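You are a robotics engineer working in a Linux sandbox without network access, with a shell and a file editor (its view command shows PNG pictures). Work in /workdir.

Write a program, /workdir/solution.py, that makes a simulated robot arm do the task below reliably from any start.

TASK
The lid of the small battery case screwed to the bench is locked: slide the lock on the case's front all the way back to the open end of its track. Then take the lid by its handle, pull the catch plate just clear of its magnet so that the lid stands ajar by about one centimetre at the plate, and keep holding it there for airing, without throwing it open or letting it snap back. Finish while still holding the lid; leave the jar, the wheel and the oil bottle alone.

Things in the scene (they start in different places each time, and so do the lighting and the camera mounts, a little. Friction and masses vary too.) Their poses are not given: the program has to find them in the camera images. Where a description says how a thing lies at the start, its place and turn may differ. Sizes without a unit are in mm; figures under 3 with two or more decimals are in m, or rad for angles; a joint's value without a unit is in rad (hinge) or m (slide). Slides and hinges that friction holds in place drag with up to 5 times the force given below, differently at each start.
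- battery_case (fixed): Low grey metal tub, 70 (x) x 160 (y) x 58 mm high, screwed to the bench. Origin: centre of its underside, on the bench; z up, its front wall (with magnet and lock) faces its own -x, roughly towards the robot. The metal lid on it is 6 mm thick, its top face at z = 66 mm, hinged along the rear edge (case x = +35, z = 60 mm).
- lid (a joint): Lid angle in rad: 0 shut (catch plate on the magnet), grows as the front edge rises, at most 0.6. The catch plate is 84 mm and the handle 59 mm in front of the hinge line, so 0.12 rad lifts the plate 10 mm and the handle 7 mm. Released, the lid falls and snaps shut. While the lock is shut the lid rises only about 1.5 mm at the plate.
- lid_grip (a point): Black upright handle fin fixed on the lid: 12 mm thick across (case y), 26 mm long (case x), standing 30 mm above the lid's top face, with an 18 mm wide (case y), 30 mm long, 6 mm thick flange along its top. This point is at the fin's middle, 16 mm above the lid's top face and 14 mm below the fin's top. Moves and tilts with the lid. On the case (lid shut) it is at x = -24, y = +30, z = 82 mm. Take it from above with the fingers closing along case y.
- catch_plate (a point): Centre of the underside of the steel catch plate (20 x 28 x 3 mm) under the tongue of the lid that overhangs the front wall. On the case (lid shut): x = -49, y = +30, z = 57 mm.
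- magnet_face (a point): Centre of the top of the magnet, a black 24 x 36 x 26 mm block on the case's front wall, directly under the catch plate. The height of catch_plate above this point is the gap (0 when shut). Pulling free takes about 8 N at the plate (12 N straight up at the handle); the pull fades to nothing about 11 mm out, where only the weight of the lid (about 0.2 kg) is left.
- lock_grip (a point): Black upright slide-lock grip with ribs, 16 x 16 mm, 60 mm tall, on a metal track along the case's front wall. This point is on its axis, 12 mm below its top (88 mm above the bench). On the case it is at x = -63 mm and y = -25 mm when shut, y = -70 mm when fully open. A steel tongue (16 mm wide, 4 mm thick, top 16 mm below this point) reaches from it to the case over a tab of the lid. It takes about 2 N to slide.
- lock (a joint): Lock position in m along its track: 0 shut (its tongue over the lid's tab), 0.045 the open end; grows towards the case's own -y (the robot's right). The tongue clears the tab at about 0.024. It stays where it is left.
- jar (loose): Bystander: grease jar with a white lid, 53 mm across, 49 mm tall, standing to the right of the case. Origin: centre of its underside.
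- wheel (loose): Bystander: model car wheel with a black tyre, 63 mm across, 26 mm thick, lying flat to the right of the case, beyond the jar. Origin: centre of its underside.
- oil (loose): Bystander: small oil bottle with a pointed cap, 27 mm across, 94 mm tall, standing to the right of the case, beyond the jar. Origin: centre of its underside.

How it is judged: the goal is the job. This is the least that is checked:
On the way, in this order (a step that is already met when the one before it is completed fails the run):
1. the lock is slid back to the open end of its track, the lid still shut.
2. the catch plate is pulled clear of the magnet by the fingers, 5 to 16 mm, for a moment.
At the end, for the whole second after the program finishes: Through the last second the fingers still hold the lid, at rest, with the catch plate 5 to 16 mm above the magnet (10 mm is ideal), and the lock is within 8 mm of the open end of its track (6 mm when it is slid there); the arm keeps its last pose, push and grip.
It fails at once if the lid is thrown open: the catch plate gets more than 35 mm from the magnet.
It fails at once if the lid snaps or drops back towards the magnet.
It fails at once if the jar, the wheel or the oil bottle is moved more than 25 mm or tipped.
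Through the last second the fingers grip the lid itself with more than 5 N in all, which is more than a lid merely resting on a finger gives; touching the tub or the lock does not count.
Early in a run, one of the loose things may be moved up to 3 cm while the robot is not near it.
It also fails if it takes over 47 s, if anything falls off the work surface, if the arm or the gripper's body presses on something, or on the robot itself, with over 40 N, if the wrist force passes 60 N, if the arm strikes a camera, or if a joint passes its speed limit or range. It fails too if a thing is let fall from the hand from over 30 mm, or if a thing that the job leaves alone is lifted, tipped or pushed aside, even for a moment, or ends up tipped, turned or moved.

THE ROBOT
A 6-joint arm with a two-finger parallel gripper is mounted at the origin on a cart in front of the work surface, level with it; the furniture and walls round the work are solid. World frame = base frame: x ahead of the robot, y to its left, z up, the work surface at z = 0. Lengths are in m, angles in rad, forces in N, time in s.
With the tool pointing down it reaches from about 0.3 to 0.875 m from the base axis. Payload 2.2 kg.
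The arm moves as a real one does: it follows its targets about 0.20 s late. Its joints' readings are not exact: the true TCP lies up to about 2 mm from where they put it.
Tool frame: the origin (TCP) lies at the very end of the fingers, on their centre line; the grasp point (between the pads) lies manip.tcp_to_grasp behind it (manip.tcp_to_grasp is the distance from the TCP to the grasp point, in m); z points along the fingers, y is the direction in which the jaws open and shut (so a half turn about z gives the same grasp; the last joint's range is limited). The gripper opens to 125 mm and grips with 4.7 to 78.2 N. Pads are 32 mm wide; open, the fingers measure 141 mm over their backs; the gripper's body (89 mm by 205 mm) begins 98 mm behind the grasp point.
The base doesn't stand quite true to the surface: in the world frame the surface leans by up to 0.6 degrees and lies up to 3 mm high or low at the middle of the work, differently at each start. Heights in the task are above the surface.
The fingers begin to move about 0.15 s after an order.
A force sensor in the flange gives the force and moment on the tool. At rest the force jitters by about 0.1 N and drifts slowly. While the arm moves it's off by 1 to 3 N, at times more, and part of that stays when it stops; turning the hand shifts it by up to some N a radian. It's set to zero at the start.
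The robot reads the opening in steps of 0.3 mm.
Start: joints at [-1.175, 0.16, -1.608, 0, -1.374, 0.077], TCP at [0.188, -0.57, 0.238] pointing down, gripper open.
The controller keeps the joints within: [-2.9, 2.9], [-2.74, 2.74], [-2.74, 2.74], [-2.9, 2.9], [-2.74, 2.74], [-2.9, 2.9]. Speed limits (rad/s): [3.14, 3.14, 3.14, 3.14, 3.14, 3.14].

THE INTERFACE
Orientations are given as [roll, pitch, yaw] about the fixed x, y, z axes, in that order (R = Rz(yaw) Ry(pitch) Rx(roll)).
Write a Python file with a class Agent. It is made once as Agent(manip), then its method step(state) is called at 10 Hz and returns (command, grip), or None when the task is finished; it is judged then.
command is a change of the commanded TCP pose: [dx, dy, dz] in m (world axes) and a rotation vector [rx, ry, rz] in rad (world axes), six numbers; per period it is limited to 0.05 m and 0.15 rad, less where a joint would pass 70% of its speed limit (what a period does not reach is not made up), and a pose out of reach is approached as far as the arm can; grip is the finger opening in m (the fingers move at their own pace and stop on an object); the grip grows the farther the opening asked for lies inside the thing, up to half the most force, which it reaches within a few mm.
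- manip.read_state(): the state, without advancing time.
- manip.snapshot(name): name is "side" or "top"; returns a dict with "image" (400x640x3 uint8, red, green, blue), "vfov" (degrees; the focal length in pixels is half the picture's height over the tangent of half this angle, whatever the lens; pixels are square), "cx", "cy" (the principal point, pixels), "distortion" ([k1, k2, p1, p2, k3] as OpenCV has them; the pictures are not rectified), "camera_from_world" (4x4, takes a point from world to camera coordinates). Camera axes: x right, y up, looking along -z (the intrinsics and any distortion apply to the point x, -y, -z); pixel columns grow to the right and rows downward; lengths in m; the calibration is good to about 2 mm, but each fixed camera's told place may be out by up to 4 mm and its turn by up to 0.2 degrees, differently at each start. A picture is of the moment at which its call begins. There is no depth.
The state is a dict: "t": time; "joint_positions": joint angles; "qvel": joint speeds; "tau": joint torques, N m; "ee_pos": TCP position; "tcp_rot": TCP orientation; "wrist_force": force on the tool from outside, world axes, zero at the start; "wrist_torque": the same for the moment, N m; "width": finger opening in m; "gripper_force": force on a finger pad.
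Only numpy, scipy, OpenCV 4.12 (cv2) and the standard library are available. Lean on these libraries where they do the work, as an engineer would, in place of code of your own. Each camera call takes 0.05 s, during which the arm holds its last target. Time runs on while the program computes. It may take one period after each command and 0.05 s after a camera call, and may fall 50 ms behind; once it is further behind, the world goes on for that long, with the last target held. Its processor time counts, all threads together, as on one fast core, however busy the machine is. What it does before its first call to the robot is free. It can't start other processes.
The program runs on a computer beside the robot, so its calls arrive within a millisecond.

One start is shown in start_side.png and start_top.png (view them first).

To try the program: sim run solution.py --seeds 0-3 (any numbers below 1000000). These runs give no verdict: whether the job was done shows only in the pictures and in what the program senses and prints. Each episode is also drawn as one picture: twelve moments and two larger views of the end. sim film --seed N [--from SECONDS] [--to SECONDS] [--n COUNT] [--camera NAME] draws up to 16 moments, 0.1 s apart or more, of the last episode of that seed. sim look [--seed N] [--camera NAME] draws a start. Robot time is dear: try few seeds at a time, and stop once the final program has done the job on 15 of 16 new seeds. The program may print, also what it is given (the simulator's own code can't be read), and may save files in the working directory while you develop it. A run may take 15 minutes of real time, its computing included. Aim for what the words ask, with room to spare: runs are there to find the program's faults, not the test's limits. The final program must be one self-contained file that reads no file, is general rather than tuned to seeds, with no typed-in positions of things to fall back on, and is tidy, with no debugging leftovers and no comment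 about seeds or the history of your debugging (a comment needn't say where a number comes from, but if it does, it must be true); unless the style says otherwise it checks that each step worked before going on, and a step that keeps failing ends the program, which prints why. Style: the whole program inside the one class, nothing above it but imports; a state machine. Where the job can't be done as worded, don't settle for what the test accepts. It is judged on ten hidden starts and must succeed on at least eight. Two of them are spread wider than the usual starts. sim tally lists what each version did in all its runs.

View /workdir/start_side.png

View /workdir/start_top.png

```bash
cd /workdir; ls -la; sim --help; sim run --help; sim look --help; sim film --help; nproc; python3 -V
```

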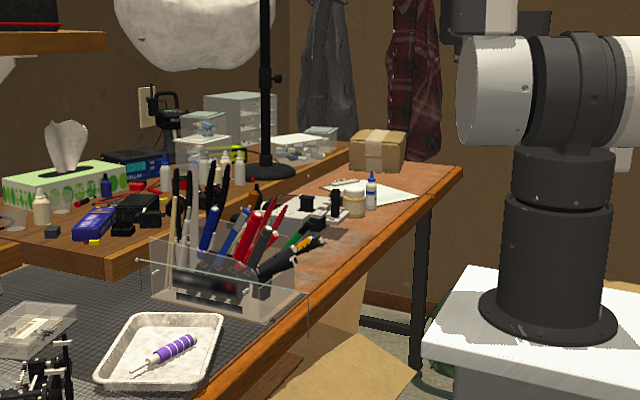

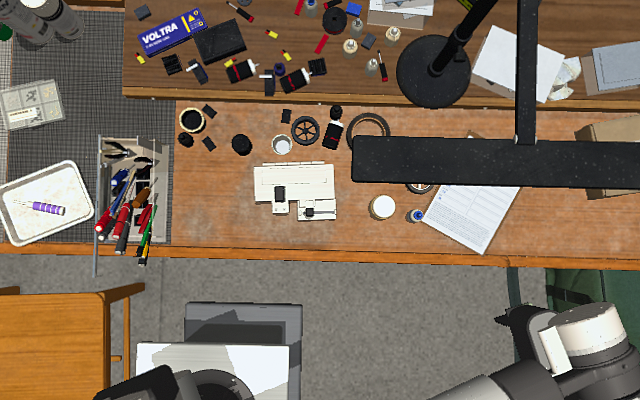

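```text
total 800
drwxr-xr-x  3 agent agent   4096 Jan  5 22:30 .
drwxr-xr-x 23 root  root    4096 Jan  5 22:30 ..
drwxr-xr-x  2 agent agent   4096 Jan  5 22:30 pics
-rw-r--r--  1 agent agent 391388 Jan  1  1970 start_side.png
-rw-r--r--  1 agent agent 413221 Jan  1  1970 start_top.png
usage: sim [-h] {run,look,film,tally} ...

positional arguments:
  {run,look,film,tally}

options:
  -h, --help            show this help message and exit
usage: sim run [-h] [--seeds SEEDS] [--film] program

positional arguments:
  program

options:
  -h, --help     show this help message and exit
  --seeds SEEDS
  --film
usage: sim look [-h] [--seed SEED] [--camera CAMERA]

options:
  -h, --help       show this help message and exit
  --seed SEED
  --camera CAMERA
usage: sim film [-h] [--seed SEED] [--from START] [--to STOP] [--n N]
                [--camera CAMERA]

options:
  -h, --help       show this help message and exit
  --seed SEED
  --from START
  --to STOP
  --n N
  --camera CAMERA
4
Python 3.13.15
```

```bash
cd /workdir; mkdir -p data; cat > grab.py <<'E'
import numpy as np, pickle, time, os
class Agent:
    def __init__(s, manip): s.m=manip
    def step(s, st):
        d={n:s.m.snapshot(n) for n in ("top","side")}
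        d['state']=st
        k=len(os.listdir('data'))
        pickle.dump(d,open('data/g_%d.pkl'%(int(abs(d['top']['camera_from_world'][0][3])*1e7)),'wb'))
        print(int(abs(d['top']['camera_from_world'][0][3])*1e7), st, s.m.tcp_to_grasp, [a for a in dir(s.m) if a[0]!='_'])
        for n in ("top","side"): print({k:v for k,v in d[n].items() if k!='image'}, np.linalg.inv(d[n]['camera_from_world'])[:3,3])
        return None
E
time sim run grab.py --seeds 0-1; ls data pics; sim look --seed 2; sim tally
```

```text
seed 0: ran (1.4 s)
  peaks (forces smoothed over 0.04 s; joint_speed as a share of its limit): {'wrist_N': 0.12, 'joint_speed': 0.0}
  printed:
    2020538 {'t': 0.0, 'joint_positions': array([-1.1752354 ,  0.16012306, -1.61811181,  0.00247979, -1.37352458,
            0.07667104]), 'qvel': array([ 0.00158883, -0.00027398, -0.00269259, -0.00112932, -0.00273333,
           -0.0001433 ]), 'tau': array([-9.20931810e-02, -4.36520355e+01,  3.02719327e+01, -1.88954023e+00,
           -9.63280275e-02,  1.46879049e-02]), 'ee_pos': array([ 0.18701908, -0.56464075,  0.23284654]), 'tcp_rot': array([-3.13995183,  0.01032339, -1.25239637]), 'wrist_force': array([0., 0., 0.]), 'wrist_torque': array([-8.94156686e-05, -1.25810702e-03,  7.61042023e-04]), 'gripper_force': 0.0, 'width': 0.125064} 0.0115 ['Unreachable', 'read_state', 'snapshot', 'tcp_to_grasp']
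    {'vfov': 33.77847993654753, 'cx': 318.23245594598717, 'cy': 205.51820521920334, 'distortion': array([0.05880024, 0.        , 0.        , 0.        , 0.        ]), 'camera_from_world': array([[ 0.00411109, -0.99998392, -0.0039071 , -0.20205386],
           [ 0.99848833,  0.00389073,  0.05482633, -0.47423889],
           [-0.05481025, -0.00412659,  0.99848826, -1.37225776],
           [ 0.        ,  0.        ,  0.        ,  1.        ]])} [ 0.39913887 -0.20586822  1.3953946 ]
    {'vfov': 35.07971239638412, 'cx': 317.201134386726, 'cy': 192.0751345829604, 'distortion': array([0.04795015, 0.        , 0.        , 0.        , 0.        ]), 'camera_from_world': array([[-0.91729386, -0.39782122, -0.01761404,  0.32593644],
           [ 0.08366508, -0.23578264,  0.96819766, -0.1725959 ],
           [-0.38932266,  0.88664808,  0.24956571, -0.97782928],
           [ 0.        ,  0.        ,  0.        ,  1.        ]])} [-0.06727135  0.95595978  0.41688066]
seed 1: ran (1.4 s)
  peaks (forces smoothed over 0.04 s; joint_speed as a share of its limit): {'wrist_N': 0.1, 'joint_speed': 0.0}
  printed:
    2118822 {'t': 0.0, 'joint_positions': array([-1.1753376 ,  0.16013535, -1.6181197 ,  0.00236416, -1.37388357,
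            0.0767047 ]), 'qvel': array([-0.00058605,  0.00099455, -0.00291572,  0.00012022,  0.00319061,
            0.00230545]), 'tau': array([ 3.28693771e-01, -4.38173026e+01,  3.02618246e+01, -1.81293045e+00,
           -3.71573675e-02,  3.65452365e-02]), 'ee_pos': array([ 0.18686436, -0.56454314,  0.23284343]), 'tcp_rot': array([-3.14009406,  0.01069278, -1.25250904]), 'wrist_force': array([0., 0., 0.]), 'wrist_torque': array([0.01458218, 0.00972089, 0.00549472]), 'gripper_force': 0.0, 'width': 0.125064} 0.0115 ['Unreachable', 'read_state', 'snapshot', 'tcp_to_grasp']
    {'vfov': 33.77847993654753, 'cx': 318.23245594598717, 'cy': 205.51820521920334, 'distortion': array([0.05880024, 0.        , 0.        , 0.        , 0.        ]), 'camera_from_world': array([[-0.01932222, -0.99978133,  0.0079963 , -0.21188222],
           [ 0.99957231, -0.01914136,  0.02210884, -0.44720825],
           [-0.02195094,  0.00842007,  0.99972359, -1.37885359],
           [ 0.        ,  0.        ,  0.        ,  1.        ]])} [ 0.41265581 -0.20878602  1.39005399]
    {'vfov': 35.07971239638412, 'cx': 317.201134386726, 'cy': 192.0751345829604, 'distortion': array([0.04795015, 0.        , 0.        , 0.        , 0.        ]), 'camera_from_world': array([[-9.23982184e-01, -3.82435263e-01, -4.40417634e-04,
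             3.26024335e-01],
           [ 1.02831408e-01, -2.49554552e-01,  9.62885366e-01,
            -1.72630194e-01],
           [-3.68351226e-01,  8.89643634e-01,  2.69910316e-01,
            -9.91515878e-01],
           [ 0.00000000e+00,  0.00000000e+00,  0.00000000e+00,
             1.00000000e+00]])} [-0.04623361  0.96369834  0.43398704]
2 run
data:
g_2020538.pkl
g_2118822.pkl

pics:
picture: /workdir/pics/look_1.png
version 1, grab.py: 2 runs, on seeds 0-1; peak wrist force 0 N, highest fall 0 mm, largest shift of a thing to be left alone 0 mm
The program as it stands hasn't run.

real	0m4.391s
user	0m0.020s
sys	0m0.004s
```

View /workdir/pics/look_1.png

```bash
cd /workdir; mv data/g_2020538.pkl data/s0.pkl; mv data/g_2118822.pkl data/s1.pkl; for i in 2 3 4 5 6 7 8 9 10 11; do sim run grab.py --seeds $i >/dev/null; mv data/g_* data/s$i.pkl; done
cat > v.py <<'E'
import pickle,cv2,numpy as np
D=[pickle.load(open(f'data/s{i}.pkl','rb')) for i in range(12)]
for n,(x0,x1,y0,y1),f in (('top',(200,460,100,280),2),('side',(250,424,150,270),3)):
    T=[cv2.resize(d[n]['image'][y0:y1,x0:x1,::-1],None,fx=f,fy=f,interpolation=cv2.INTER_CUBIC) for d in D]
    cv2.imwrite(f'm_{n}.png',np.vstack([np.hstack(T[i:i+3]) for i in range(0,12,3)]))
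d=D[0]
a=cv2.imread('start_top.png')[145:240,235:355];b=cv2.imread('start_side.png')[165:260,260:380]
cv2.imwrite('z.png',cv2.resize(np.hstack([a,b]),None,fx=7,fy=7,interpolation=cv2.INTER_NEAREST))
E
python3 v.py
```

View /workdir/m_top.png

View /workdir/m_side.png

View /workdir/z.png

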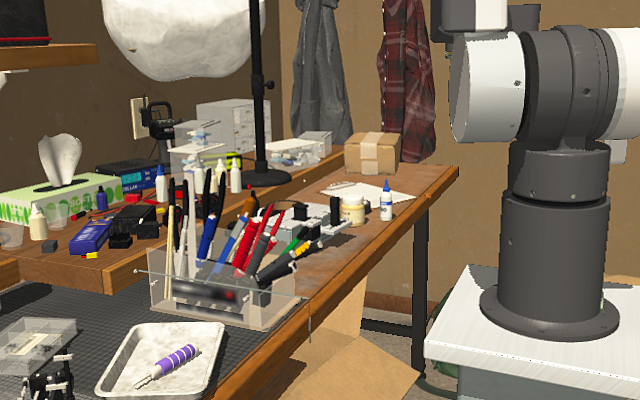

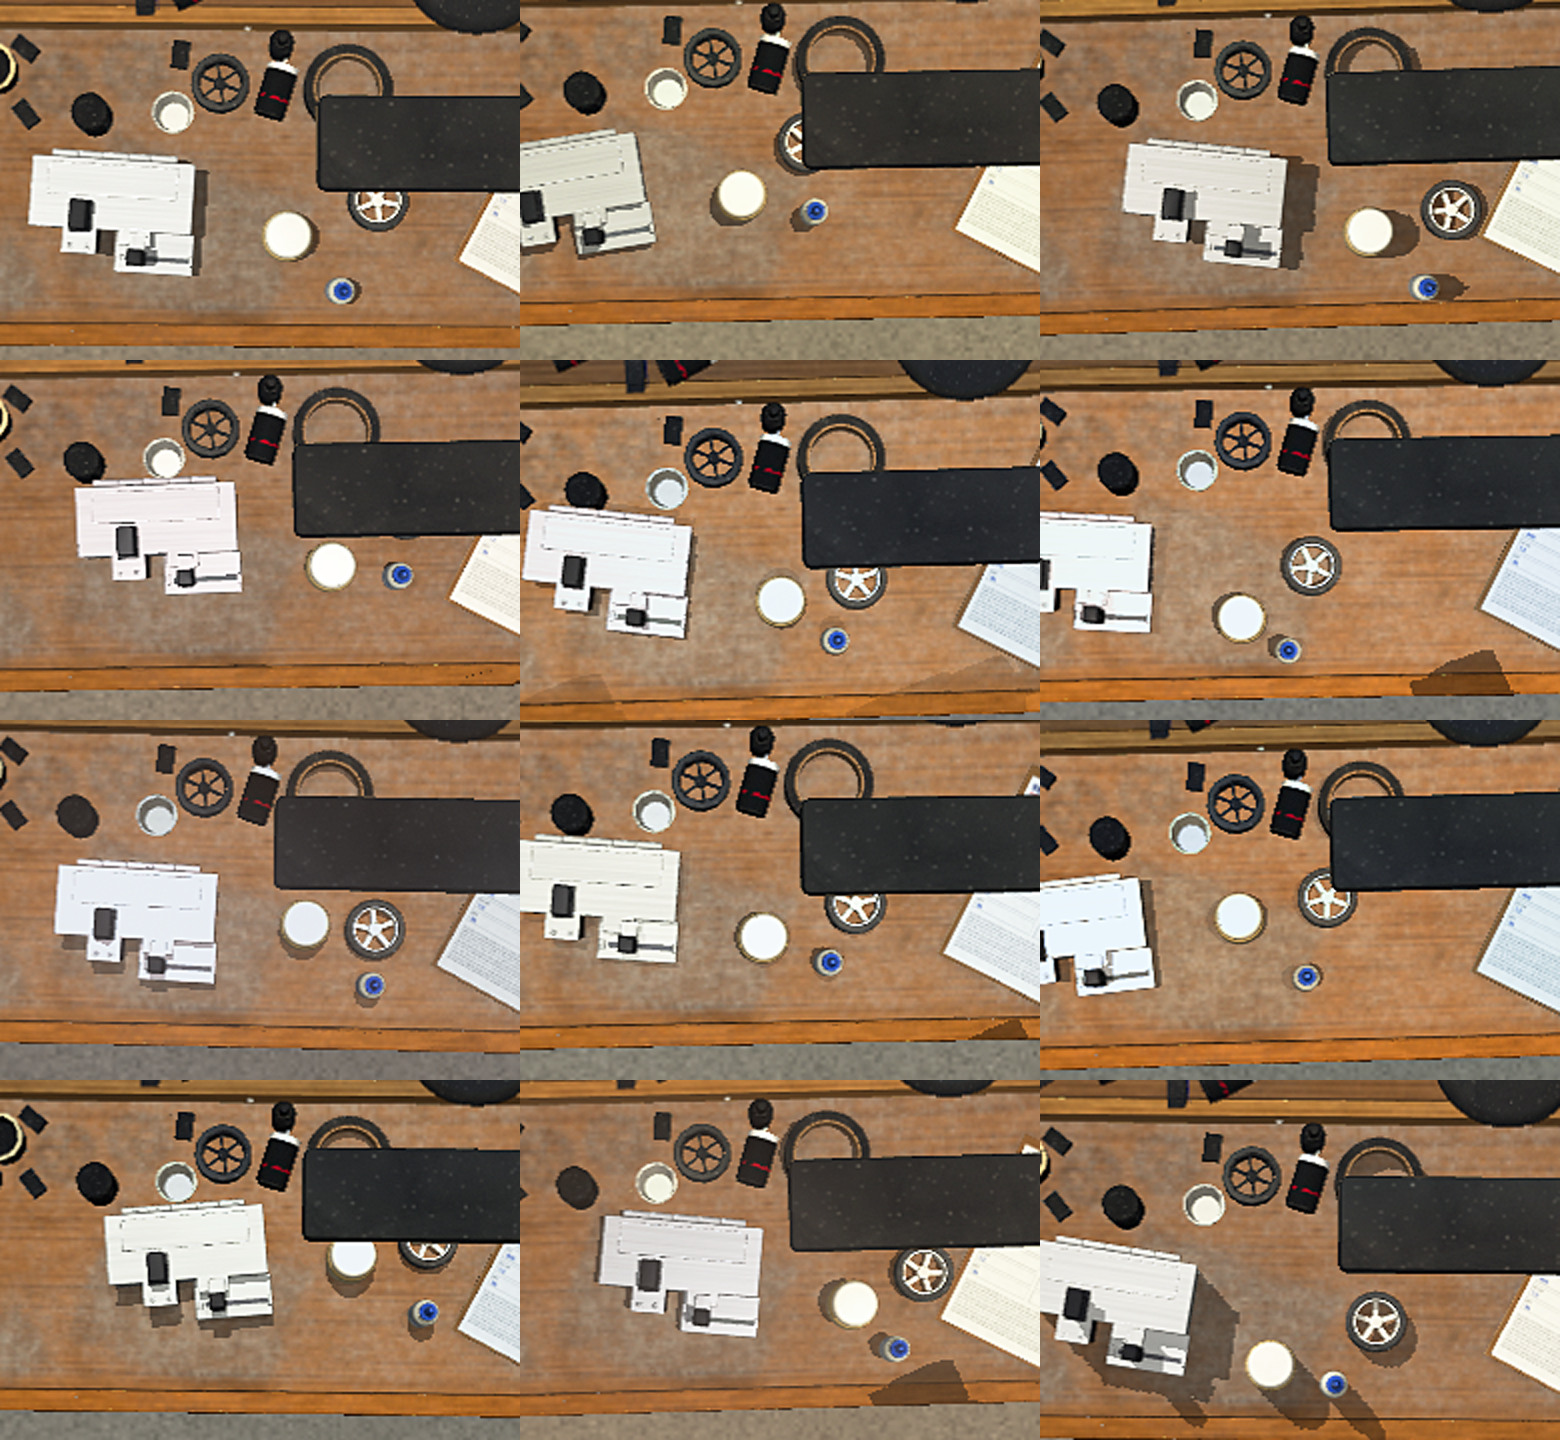

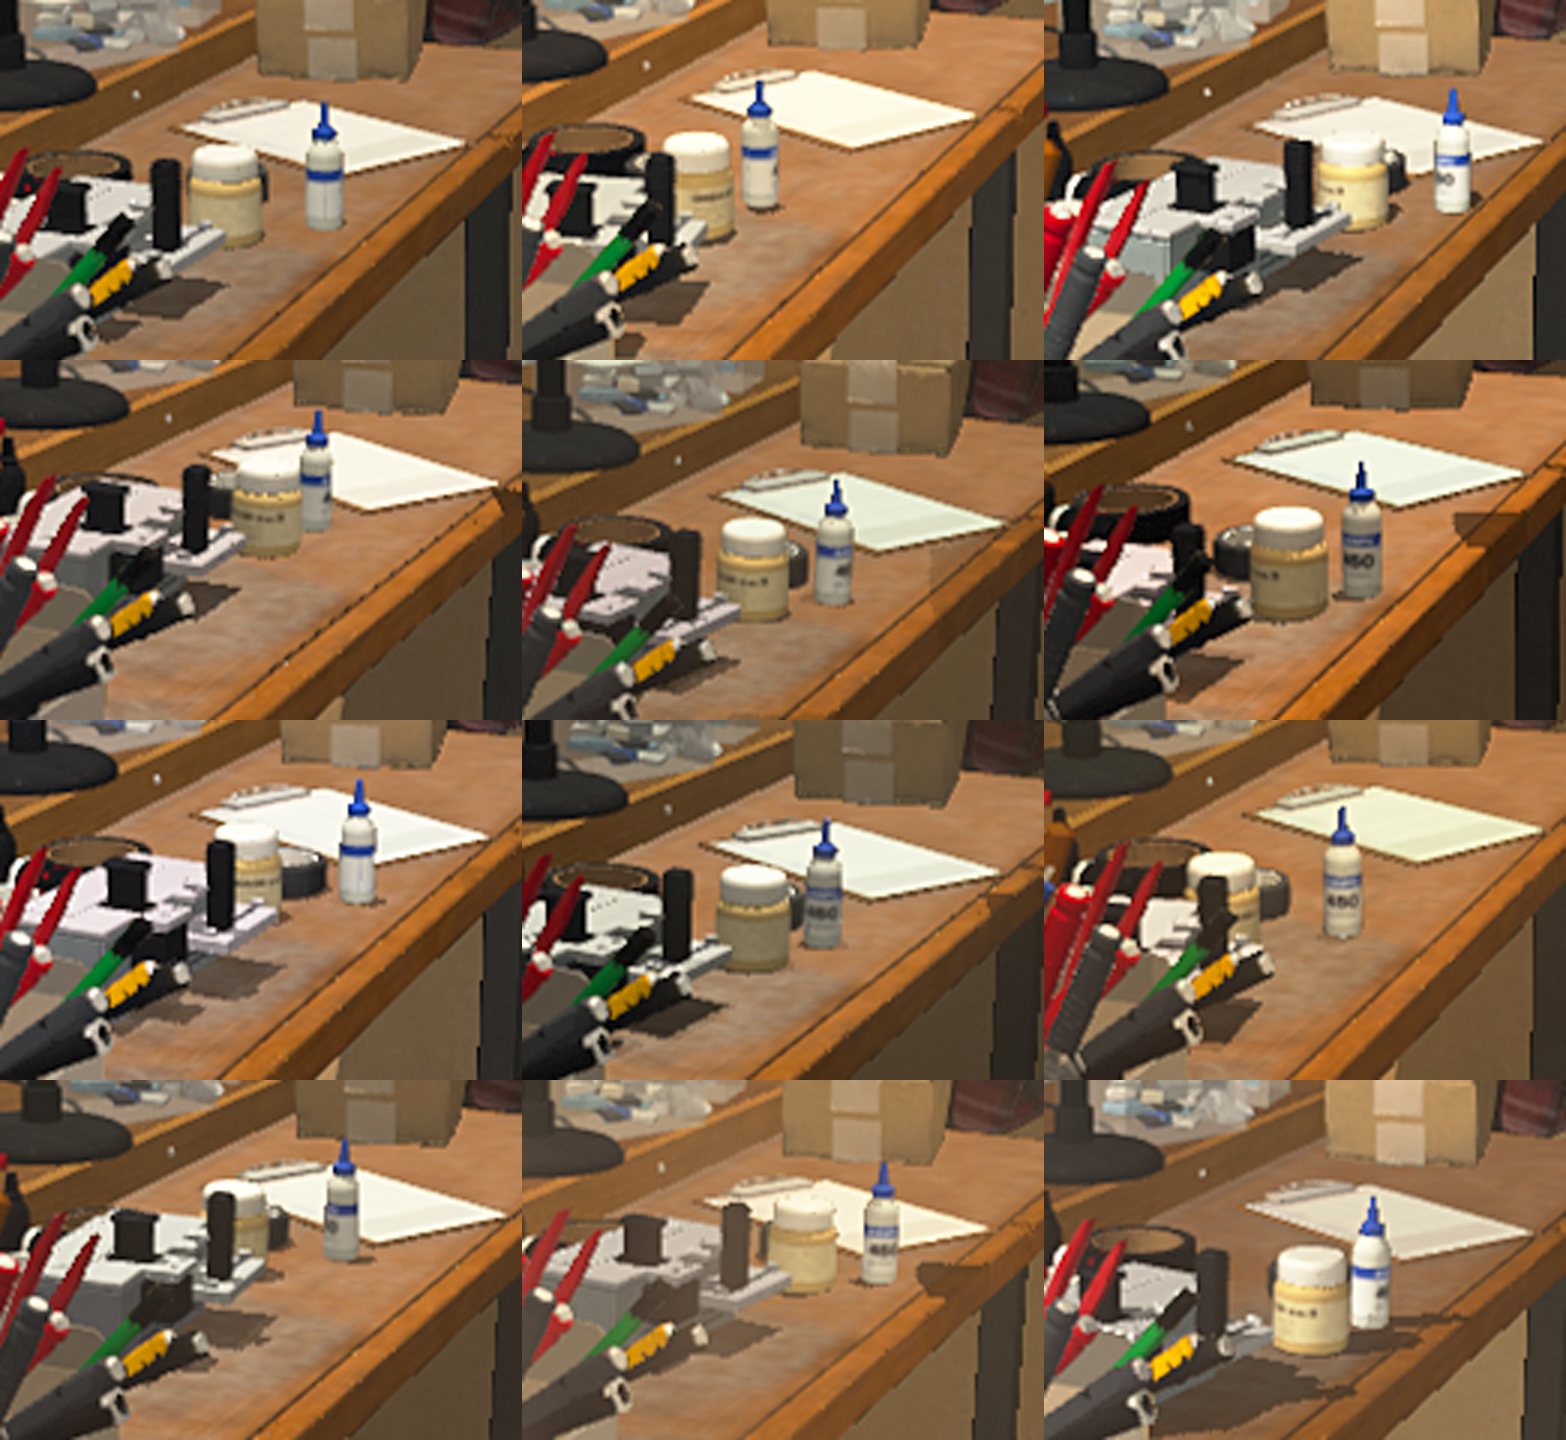

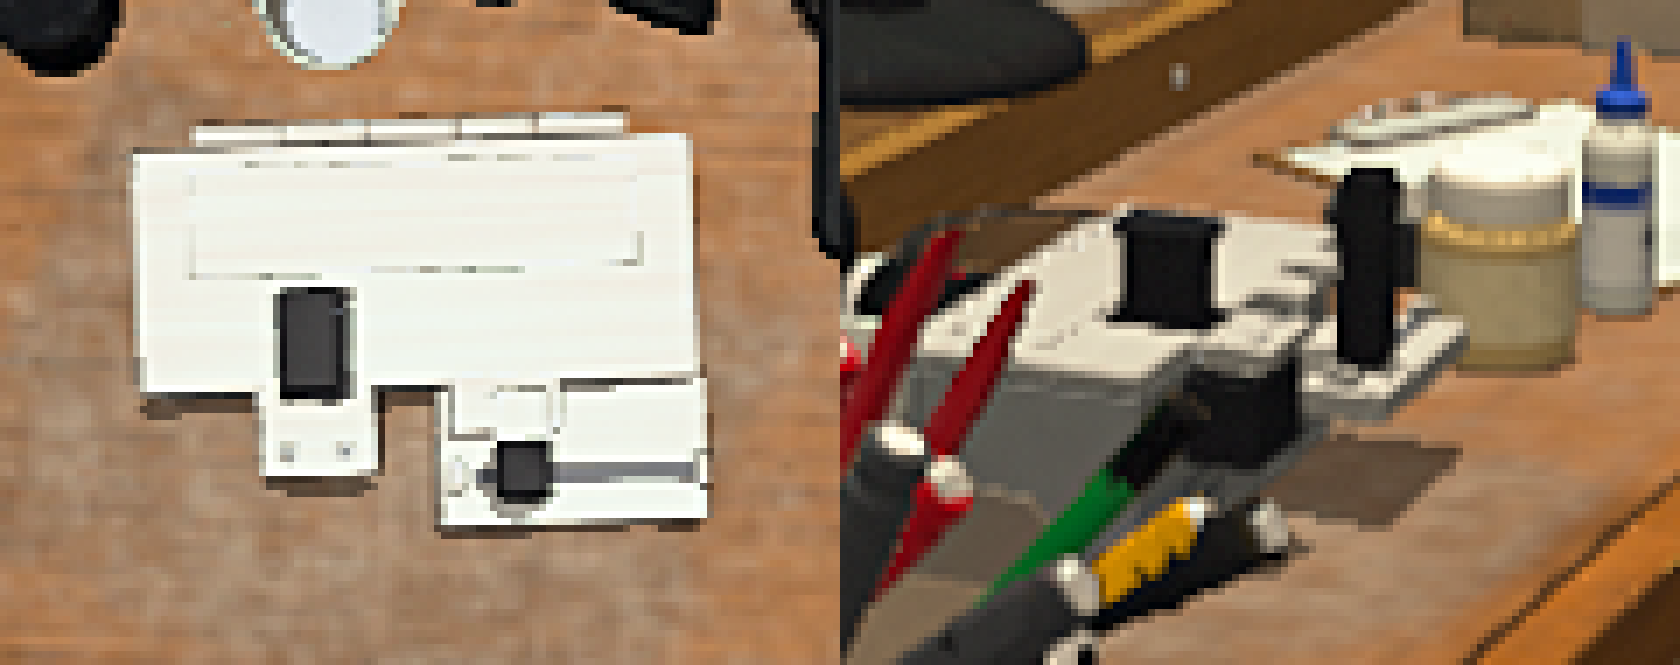

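```bash
cd /workdir; cat > u.py <<'E'
import pickle,cv2,numpy as np
D=[pickle.load(open(f'data/s{i}.pkl','rb')) for i in range(12)]
def K(s):
    f=200/np.tan(np.radians(s['vfov'])/2); return np.array([[f,0,s['cx']],[0,f,s['cy']],[0,0,1]])
def ray(s,uv):
    p=cv2.undistortPoints(np.array(uv,float).reshape(-1,1,2),K(s),s['distortion']).reshape(-1,2)
    T=np.linalg.inv(s['camera_from_world'])
    return T[:3,3],np.c_[p[:,0],-p[:,1],-np.ones(len(p))]@T[:3,:3].T
def back(s,uv,z):
    o,d=ray(s,uv); return o+d*((z-o[2])/d[:,2:])
def proj(s,P):
    T=s['camera_from_world'];c=(P@T[:3,:3].T+T[:3,3])*[1,-1,-1]
    return cv2.projectPoints(c,np.zeros(3),np.zeros(3),K(s),s['distortion'])[0].reshape(-1,2)
E
cat > lamp.py <<'E'
from u import *
ref=D[0]['top']['image']
for name,(u,v) in dict(lamp=(359,195),cup=(286,156),wheel=(310,141)).items():
    t=ref[v-14:v+5,u-8:u+12] if name=='lamp' else ref[v-14:v+5,u-8:u+12]
    A=np.zeros((3,3));b=np.zeros(3);R=[]
    for d in D:
        s=d['top'];r=cv2.matchTemplate(s['image'][v-50:v+50,u-50:u+50],t,cv2.TM_CCOEFF_NORMED);_,m,_,l=cv2.minMaxLoc(r)
        uv=(l[0]+8+u-50,l[1]+14+v-50);o,dd=ray(s,uv);dd=dd[0]/np.linalg.norm(dd);M=np.eye(3)-np.outer(dd,dd);A+=M;b+=M@o
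        R.append(np.r_[o,back(s,uv,0)[0,:2],m])
    print(name,np.linalg.solve(A,b)); globals()[name]=np.array(R)
print(lamp.round(4))
e=lamp[:,3:5]-wheel[:,3:5]
for k in (0,1):
    sl=np.polyfit(lamp[:,k],e[:,k],1)[0];h=-sl/(1-sl)*1.39;print(sl,h, lamp[:,:2].mean(0)+(lamp[:,3:5]-lamp[:,:2]).mean(0)*(1-h/1.39))
# case rectification
T=[]
for d in D:
    s=d['top'];im=s['image'];w=(im.min(2)>150).astype(np.uint8)
    w=cv2.morphologyEx(w,cv2.MORPH_CLOSE,np.ones((3,3)))
    n,L,st,c=cv2.connectedComponentsWithStats(w)
    i=min((i for i in range(1,n) if st[i,4]>2000),key=lambda i:np.hypot(*(c[i]-[260,200])))
    m=(L==i).astype(np.uint8);hull=np.zeros_like(m);cv2.fillConvexPoly(hull,cv2.convexHull(cv2.findNonZero(m)),1)
    dk=cv2.morphologyEx(((im.max(2)<95)&(hull>0)).astype(np.uint8),cv2.MORPH_OPEN,np.ones((5,5)))
    n,L,st,c=cv2.connectedComponentsWithStats(dk);o=np.argsort(-st[1:,4])+1
    h=back(s,c[o[0]],.096)[0];l=back(s,c[o[1]],.1)[0]
    yaw=np.arctan2(*(h-l)[1::-1])-np.arctan2(55,39);R=np.array([[np.cos(yaw),-np.sin(yaw)],[np.sin(yaw),np.cos(yaw)]])
    org=h[:2]-R@[-.024,.03];print(org.round(3),round(yaw,3),np.linalg.norm((h-l)[:2]).round(4),st[o,4])
    X,Y=np.meshgrid(np.arange(50,-100,-.4)/1e3,np.arange(100,-100,-.4)/1e3,indexing='ij')
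    P=np.c_[np.c_[X.ravel(),Y.ravel()]@R.T+org,np.full(X.size,.066)]
    uv=proj(s,P).reshape(*X.shape,2).astype(np.float32);t=cv2.remap(im[...,::-1],uv,None,cv2.INTER_CUBIC)
    t[::25,::5]=(255,0,0);t[::5,::25]=(255,0,0);T.append(t)
cv2.imwrite('z.png',np.vstack([np.hstack(T[i:i+3]) for i in range(0,12,3)]))
E
python3 lamp.py
```

View /workdir/z.png

```text
lamp [ 0.42544397 -0.23096646  0.98604703]
cup [ 0.56564589 -0.13640812  0.09128713]
wheel [ 0.60117457 -0.18294372  0.05594015]
[[ 0.3991 -0.2059  1.3954  0.4984 -0.2865  1.    ]
 [ 0.4127 -0.2088  1.3901  0.4877 -0.2716  0.6441]
 [ 0.3832 -0.2259  1.4156  0.508  -0.2697  0.9126]
 [ 0.3871 -0.2207  1.4087  0.4918 -0.2737  0.9531]
 [ 0.4111 -0.2086  1.3905  0.4841 -0.2736  0.9446]
 [ 0.377  -0.2227  1.4158  0.509  -0.2744  0.9474]
 [ 0.3955 -0.2322  1.419   0.5029 -0.2613  0.9534]
 [ 0.3965 -0.2108  1.3871  0.4894 -0.2863  0.9683]
 [ 0.3805 -0.2019  1.4066  0.5696 -0.2233  0.7469]
 [ 0.3825 -0.2114  1.4124  0.5217 -0.2688  0.9577]
 [ 0.3988 -0.2184  1.4217  0.5013 -0.2724  0.9515]
 [ 0.3733 -0.2074  1.3838  0.5016 -0.2775  0.9621]]
-0.9819320128601213 0.6886641363171209 [ 0.44897326 -0.24249731]
0.22276851459999603 -0.398398985515407 [ 0.53813428 -0.28579999]
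[ 0.484 -0.079] -0.184 0.0357 [182 108  78]
[ 0.478 -0.024] 0.156 0.0674 [184  91  35]
[ 0.48  -0.144] -0.251 0.0358 [165  96  67]
Traceback (most recent call last):
  File "/workdir/lamp.py", line 25, in <module>
    h=back(s,c[o[0]],.096)[0];l=back(s,c[o[1]],.1)[0]
                                         ~^^^
IndexError: index 1 is out of bounds for axis 0 with size 1
```

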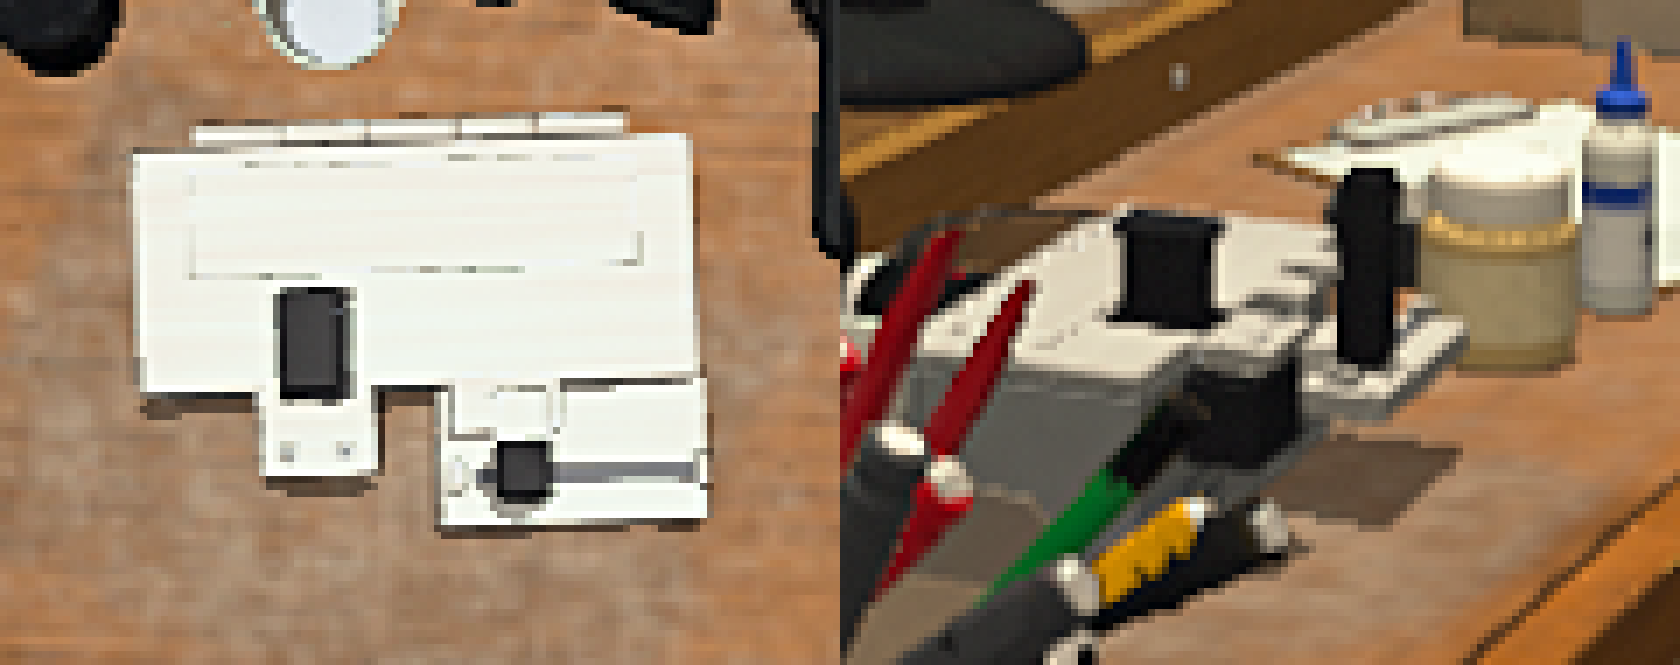

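```bash
cd /workdir; cat > det.py <<'E'
from u import *
import time
from scipy import ndimage, optimize
def rz(a): return np.array([[np.cos(a),-np.sin(a),0],[np.sin(a),np.cos(a),0],[0,0,1]])
PARTS=[(-35,35,-80,80,1),(-60,-35,13,47,1),(-77,-35,-80,-4,1),(-39,-9,21,39,-.5),(-71,-55,-33,-17,-.5)]
def coarse(s):
    g=s['image'].min(2).astype(np.float32);c=.003
    xs=np.arange(.25,.8,c);ys=np.arange(-.5,.35,c)
    X,Y=np.meshgrid(xs,ys,indexing='ij')
    uv=proj(s,np.c_[X.ravel(),Y.ravel(),np.full(X.size,.066)]).reshape(*X.shape,2).astype(np.float32)
    m=cv2.remap(g,uv,None,cv2.INTER_LINEAR)
    n=36;a=np.arange(-n,n+1)*3.;A,B=np.meshgrid(a,a,indexing='ij');t=np.zeros(A.shape,np.float32)
    for x0,x1,y0,y1,v in PARTS:t[(A>=x0)&(A<=x1)&(B>=y0)&(B<=y1)]=v
    best=[]
    for yaw in range(-48,49,3):
        tt=ndimage.rotate(t,yaw,reshape=False,order=1)
        _,sc,_,l=cv2.minMaxLoc(cv2.matchTemplate(m,tt,cv2.TM_CCOEFF_NORMED));best.append((sc,xs[l[1]+n],ys[l[0]+n],np.radians(yaw)))
    return max(best)
if __name__=='__main__':
  T=[]
  for d in D:
    s=d['top'];t0=time.time();sc,x,y,yaw=coarse(s);print(np.round([sc,x,y,yaw,time.time()-t0],3))
    X,Y=np.meshgrid(np.arange(50,-100,-.4)/1e3,np.arange(100,-100,-.4)/1e3,indexing='ij')
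    P=np.c_[X.ravel(),Y.ravel(),np.full(X.size,.066)]@rz(yaw).T+[x,y,0]
    uv=proj(s,P).reshape(*X.shape,2).astype(np.float32);t=cv2.remap(s['image'][...,::-1],uv,None,cv2.INTER_CUBIC)
    t[::25,::5]=(255,0,0);t[::5,::25]=(255,0,0);T.append(t)
  cv2.imwrite('z.png',np.vstack([np.hstack(T[i:i+3]) for i in range(0,12,3)]))
E
python3 det.py
```

View /workdir/z.png

```text
[ 0.863  0.49  -0.074 -0.052  0.067]
[ 0.847  0.478 -0.02   0.157  0.066]
[ 0.808  0.487 -0.14  -0.105  0.057]
[ 0.852  0.508 -0.131  0.052  0.053]
[ 0.833  0.505 -0.071 -0.105  0.054]
[ 0.856  0.484 -0.005 -0.052  0.048]
[ 0.864  0.481 -0.119 -0.052  0.05 ]
[ 0.829  0.505 -0.074 -0.052  0.049]
[ 0.853  0.484 -0.005  0.105  0.045]
[ 0.847  0.511 -0.143  0.105  0.051]
[ 0.86   0.496 -0.158 -0.105  0.049]
[ 0.831  0.481 -0.044 -0.105  0.051]
```

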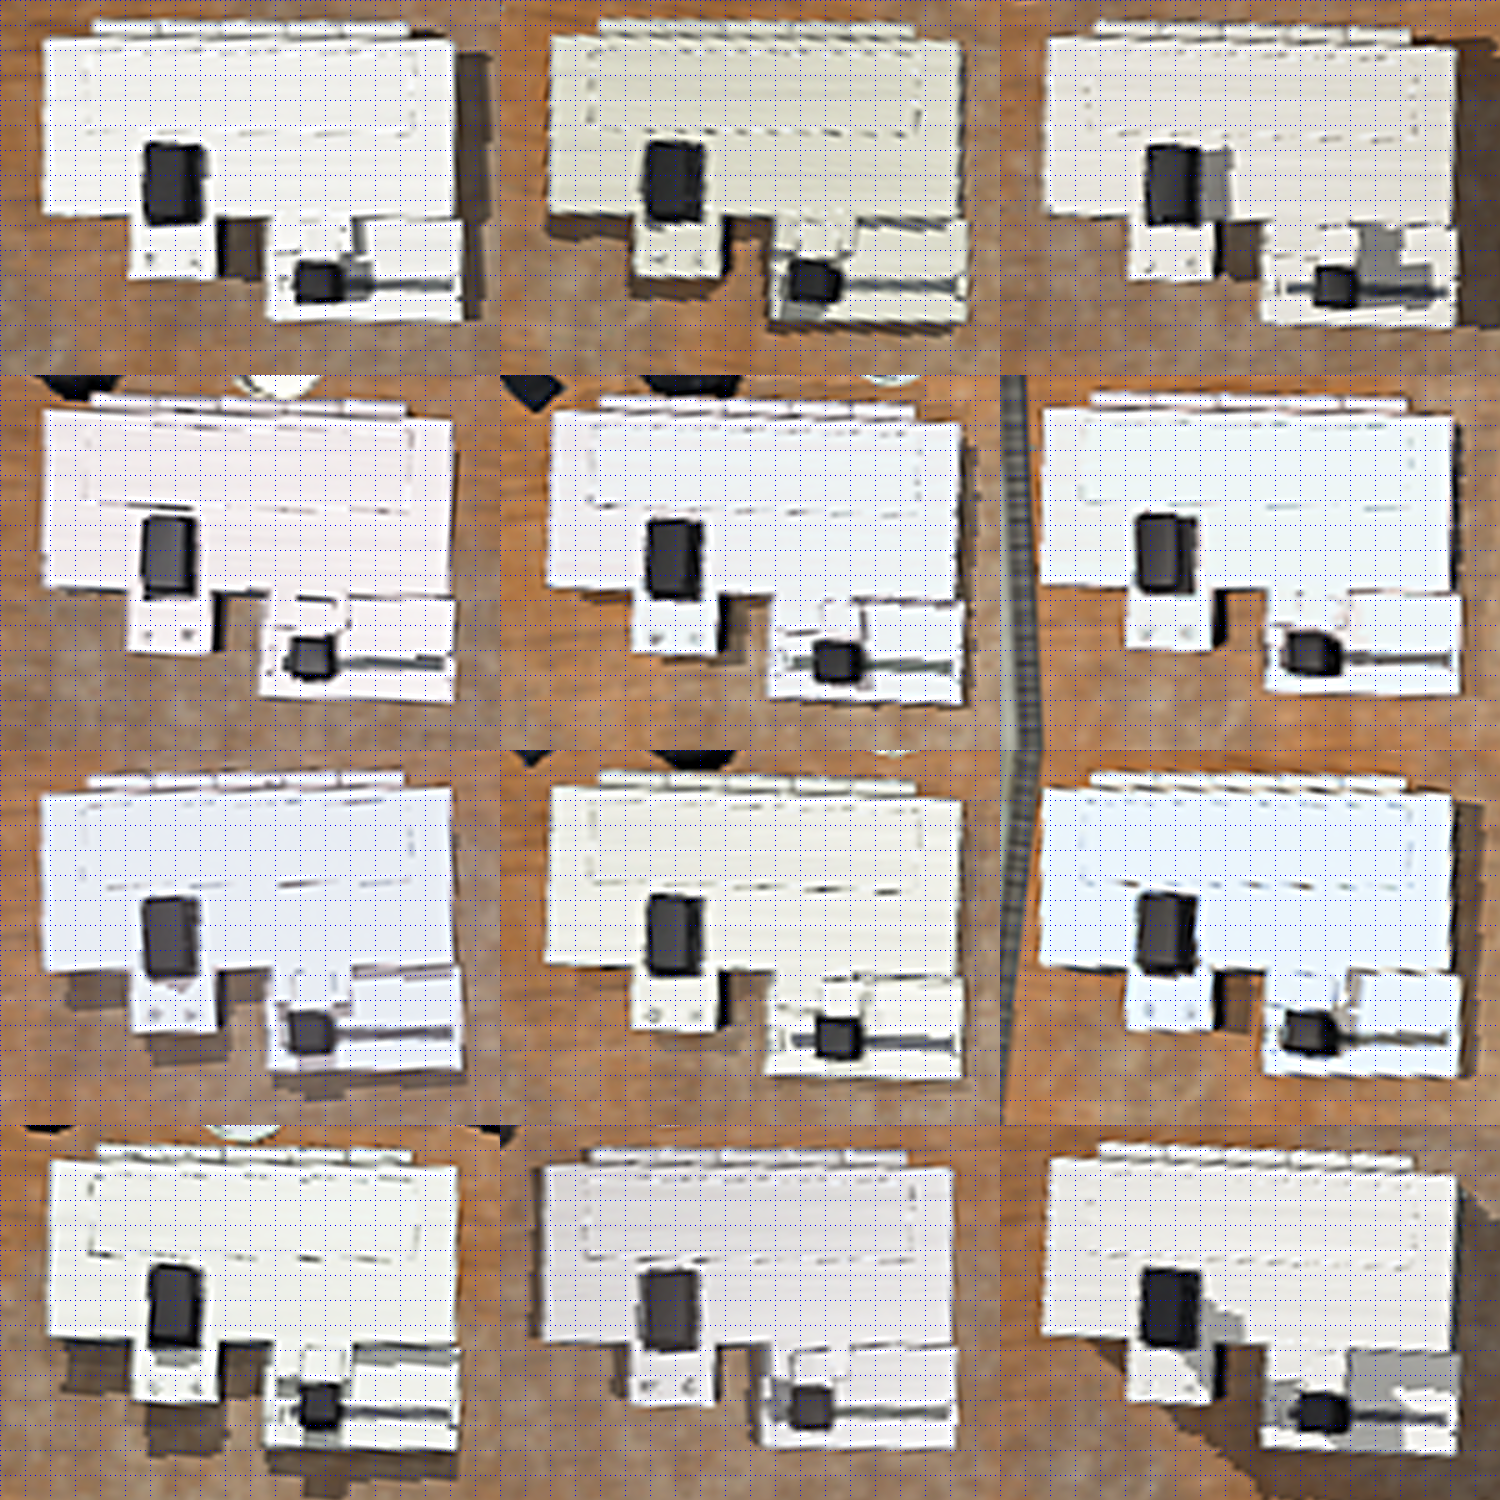

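```bash
cd /workdir; cat > det2.py <<'E'
from det import *
# (x0,y0,x1,y1,z,nx,ny): normal from bright to dark
E=[(-30,82,30,82,66,0,1),(-30,-82,30,-82,66,0,-1),(41,-55,41,55,63,1,0),(-37,53,-37,77,66,-1,0),(-61,18,-61,42,66,-1,0),(-78,-78,-78,-12,40,-1,0),
(-9,25,-9,35,96,-1,0),(-39,25,-39,35,70,1,0),(-34,39,-14,39,96,0,-1),(35,68,35,78,66,1,0),(35,-68,35,-78,66,1,0)]
def samp(s,g,P):
    uv=proj(s,P.reshape(-1,3));return ndimage.map_coordinates(g,uv.T[::-1],order=1).reshape(P.shape[:-1])
out=[]
for d in D:
    s=d['top'];g=s['image'].min(2).astype(np.float32);sc,x,y,yaw=coarse(s);p=np.array([x,y,yaw])
    P=[];N=[];I=[]
    for i,(x0,y0,x1,y1,z,nx,ny) in enumerate(E):
        n=int(np.hypot(x1-x0,y1-y0)/2);P+=list(np.linspace([x0,y0,z],[x1,y1,z],n)/1e3);N+=[[nx,ny,0]]*n;I+=[i]*n
    P,N,I=map(np.array,(P,N,I));o=np.arange(-.006,.0061,.0005)
    for it in range(3):
        R=rz(p[2]);v=samp(s,g,(P[:,None]+N[:,None]*o[:,None])@R.T+[*p[:2],0])
        r=o[ndimage.gaussian_filter1d(v,2,axis=1,order=1).argmin(1)]
        J=np.c_[N[:,:2],P[:,0]*N[:,1]-P[:,1]*N[:,0]]
        dl=optimize.least_squares(lambda q:J@q-r,np.zeros(3),loss='cauchy',f_scale=.001).x
        p+=np.r_[R[:2,:2]@dl[:2],dl[2]]
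    res=[np.median(r[I==i])*1e3 for i in range(len(E))];out.append(res)
    R=rz(p[2]);a=np.arange(-8,8.1,1)/1e3;ys=np.arange(-.018,-.078,-.0005);xs=np.arange(-.068,-.058,.0005)
    Q=np.stack(np.broadcast_arrays(xs[:,None,None,None]+a[:,None],ys[None,:,None,None]+a,0.09),-1)
    v=samp(s,g,Q@R.T+[*p[:2],0]).mean((2,3));k=np.unravel_index(v.argmin(),v.shape)
    print(p.round(4),np.round(res,1),(abs(r)<.0016).mean().round(2),xs[k[0]].round(4),ys[k[1]].round(4),v.min().round())
print(np.mean(out,0).round(2))
E
python3 det2.py
```

```text
[ 0.4905 -0.0735 -0.0558] [ 0.   0.   0.  -0.5  0.5  0.   0.  -2.   0.5 -1.  -1. ] 0.98 -0.0635 -0.0305 47.0
[ 0.479  -0.0213  0.144 ] [-0.5 -0.2  0.  -0.2  0.8  0.   0.  -1.5  0.  -1.  -1. ] 1.0 -0.0635 -0.0275 38.0
[ 0.4861 -0.1397 -0.1278] [ 0.  -0.5  0.  -1.   0.5  0.   0.  -1.   0.5 -0.5 -1. ] 1.0 -0.0635 -0.0375 47.0
[ 0.5079 -0.1296  0.0328] [-0.5 -0.5  0.  -1.   1.  -0.5 -4.  -0.5  0.  -0.5 -1. ] 0.96 -0.0635 -0.029 65.0
[ 0.5042 -0.0723 -0.1353] [ 0.  -0.5  0.  -0.5  0.5 -0.5  0.5 -1.5  0.5 -0.5 -1.5] 0.99 -0.0635 -0.038 46.0
[ 0.4854 -0.0036 -0.0672] [-0.2 -0.5  0.  -1.   0.5 -0.5  0.  -1.   1.  -0.5 -1.5] 0.99 -0.063 -0.0325 47.0
[ 0.4807 -0.1173 -0.0366] [ 0.   0.   0.  -0.5  0.5  0.   0.  -1.5  0.5 -1.  -1. ] 0.99 -0.0635 -0.0265 70.0
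[ 0.5038 -0.0752 -0.082 ] [ 0.   0.   0.  -0.2  0.8 -0.5  0.  -2.   0.8 -0.5 -1. ] 0.98 -0.0635 -0.038 51.0
[ 0.4834 -0.0034  0.0937] [ 0.   0.   0.  -0.5  0.8  0.   0.  -2.   0.5 -1.  -1. ] 0.99 -0.064 -0.031 45.0
[ 0.5116 -0.1437  0.0902] [-0.5 -0.5  0.  -0.5  0.5 -0.5  0.5 -1.5 -0.2 -1.  -1. ] 1.0 -0.064 -0.0285 49.0
[ 0.4955 -0.1568 -0.1121] [-0.5 -0.5  0.  -0.5  0.5 -0.5  0.  -2.  -2.2 -1.  -1. ] 0.95 -0.063 -0.0265 65.0
[ 0.4806 -0.0438 -0.1457] [-0.5 -0.5  0.  -0.5  0.5  0.   0.5 -1.5  1.  -1.  -1.5] 0.99 -0.0635 -0.035 40.0
[-0.23 -0.31  0.   -0.58  0.6  -0.25 -0.21 -1.5   0.23 -0.79 -1.12]
```

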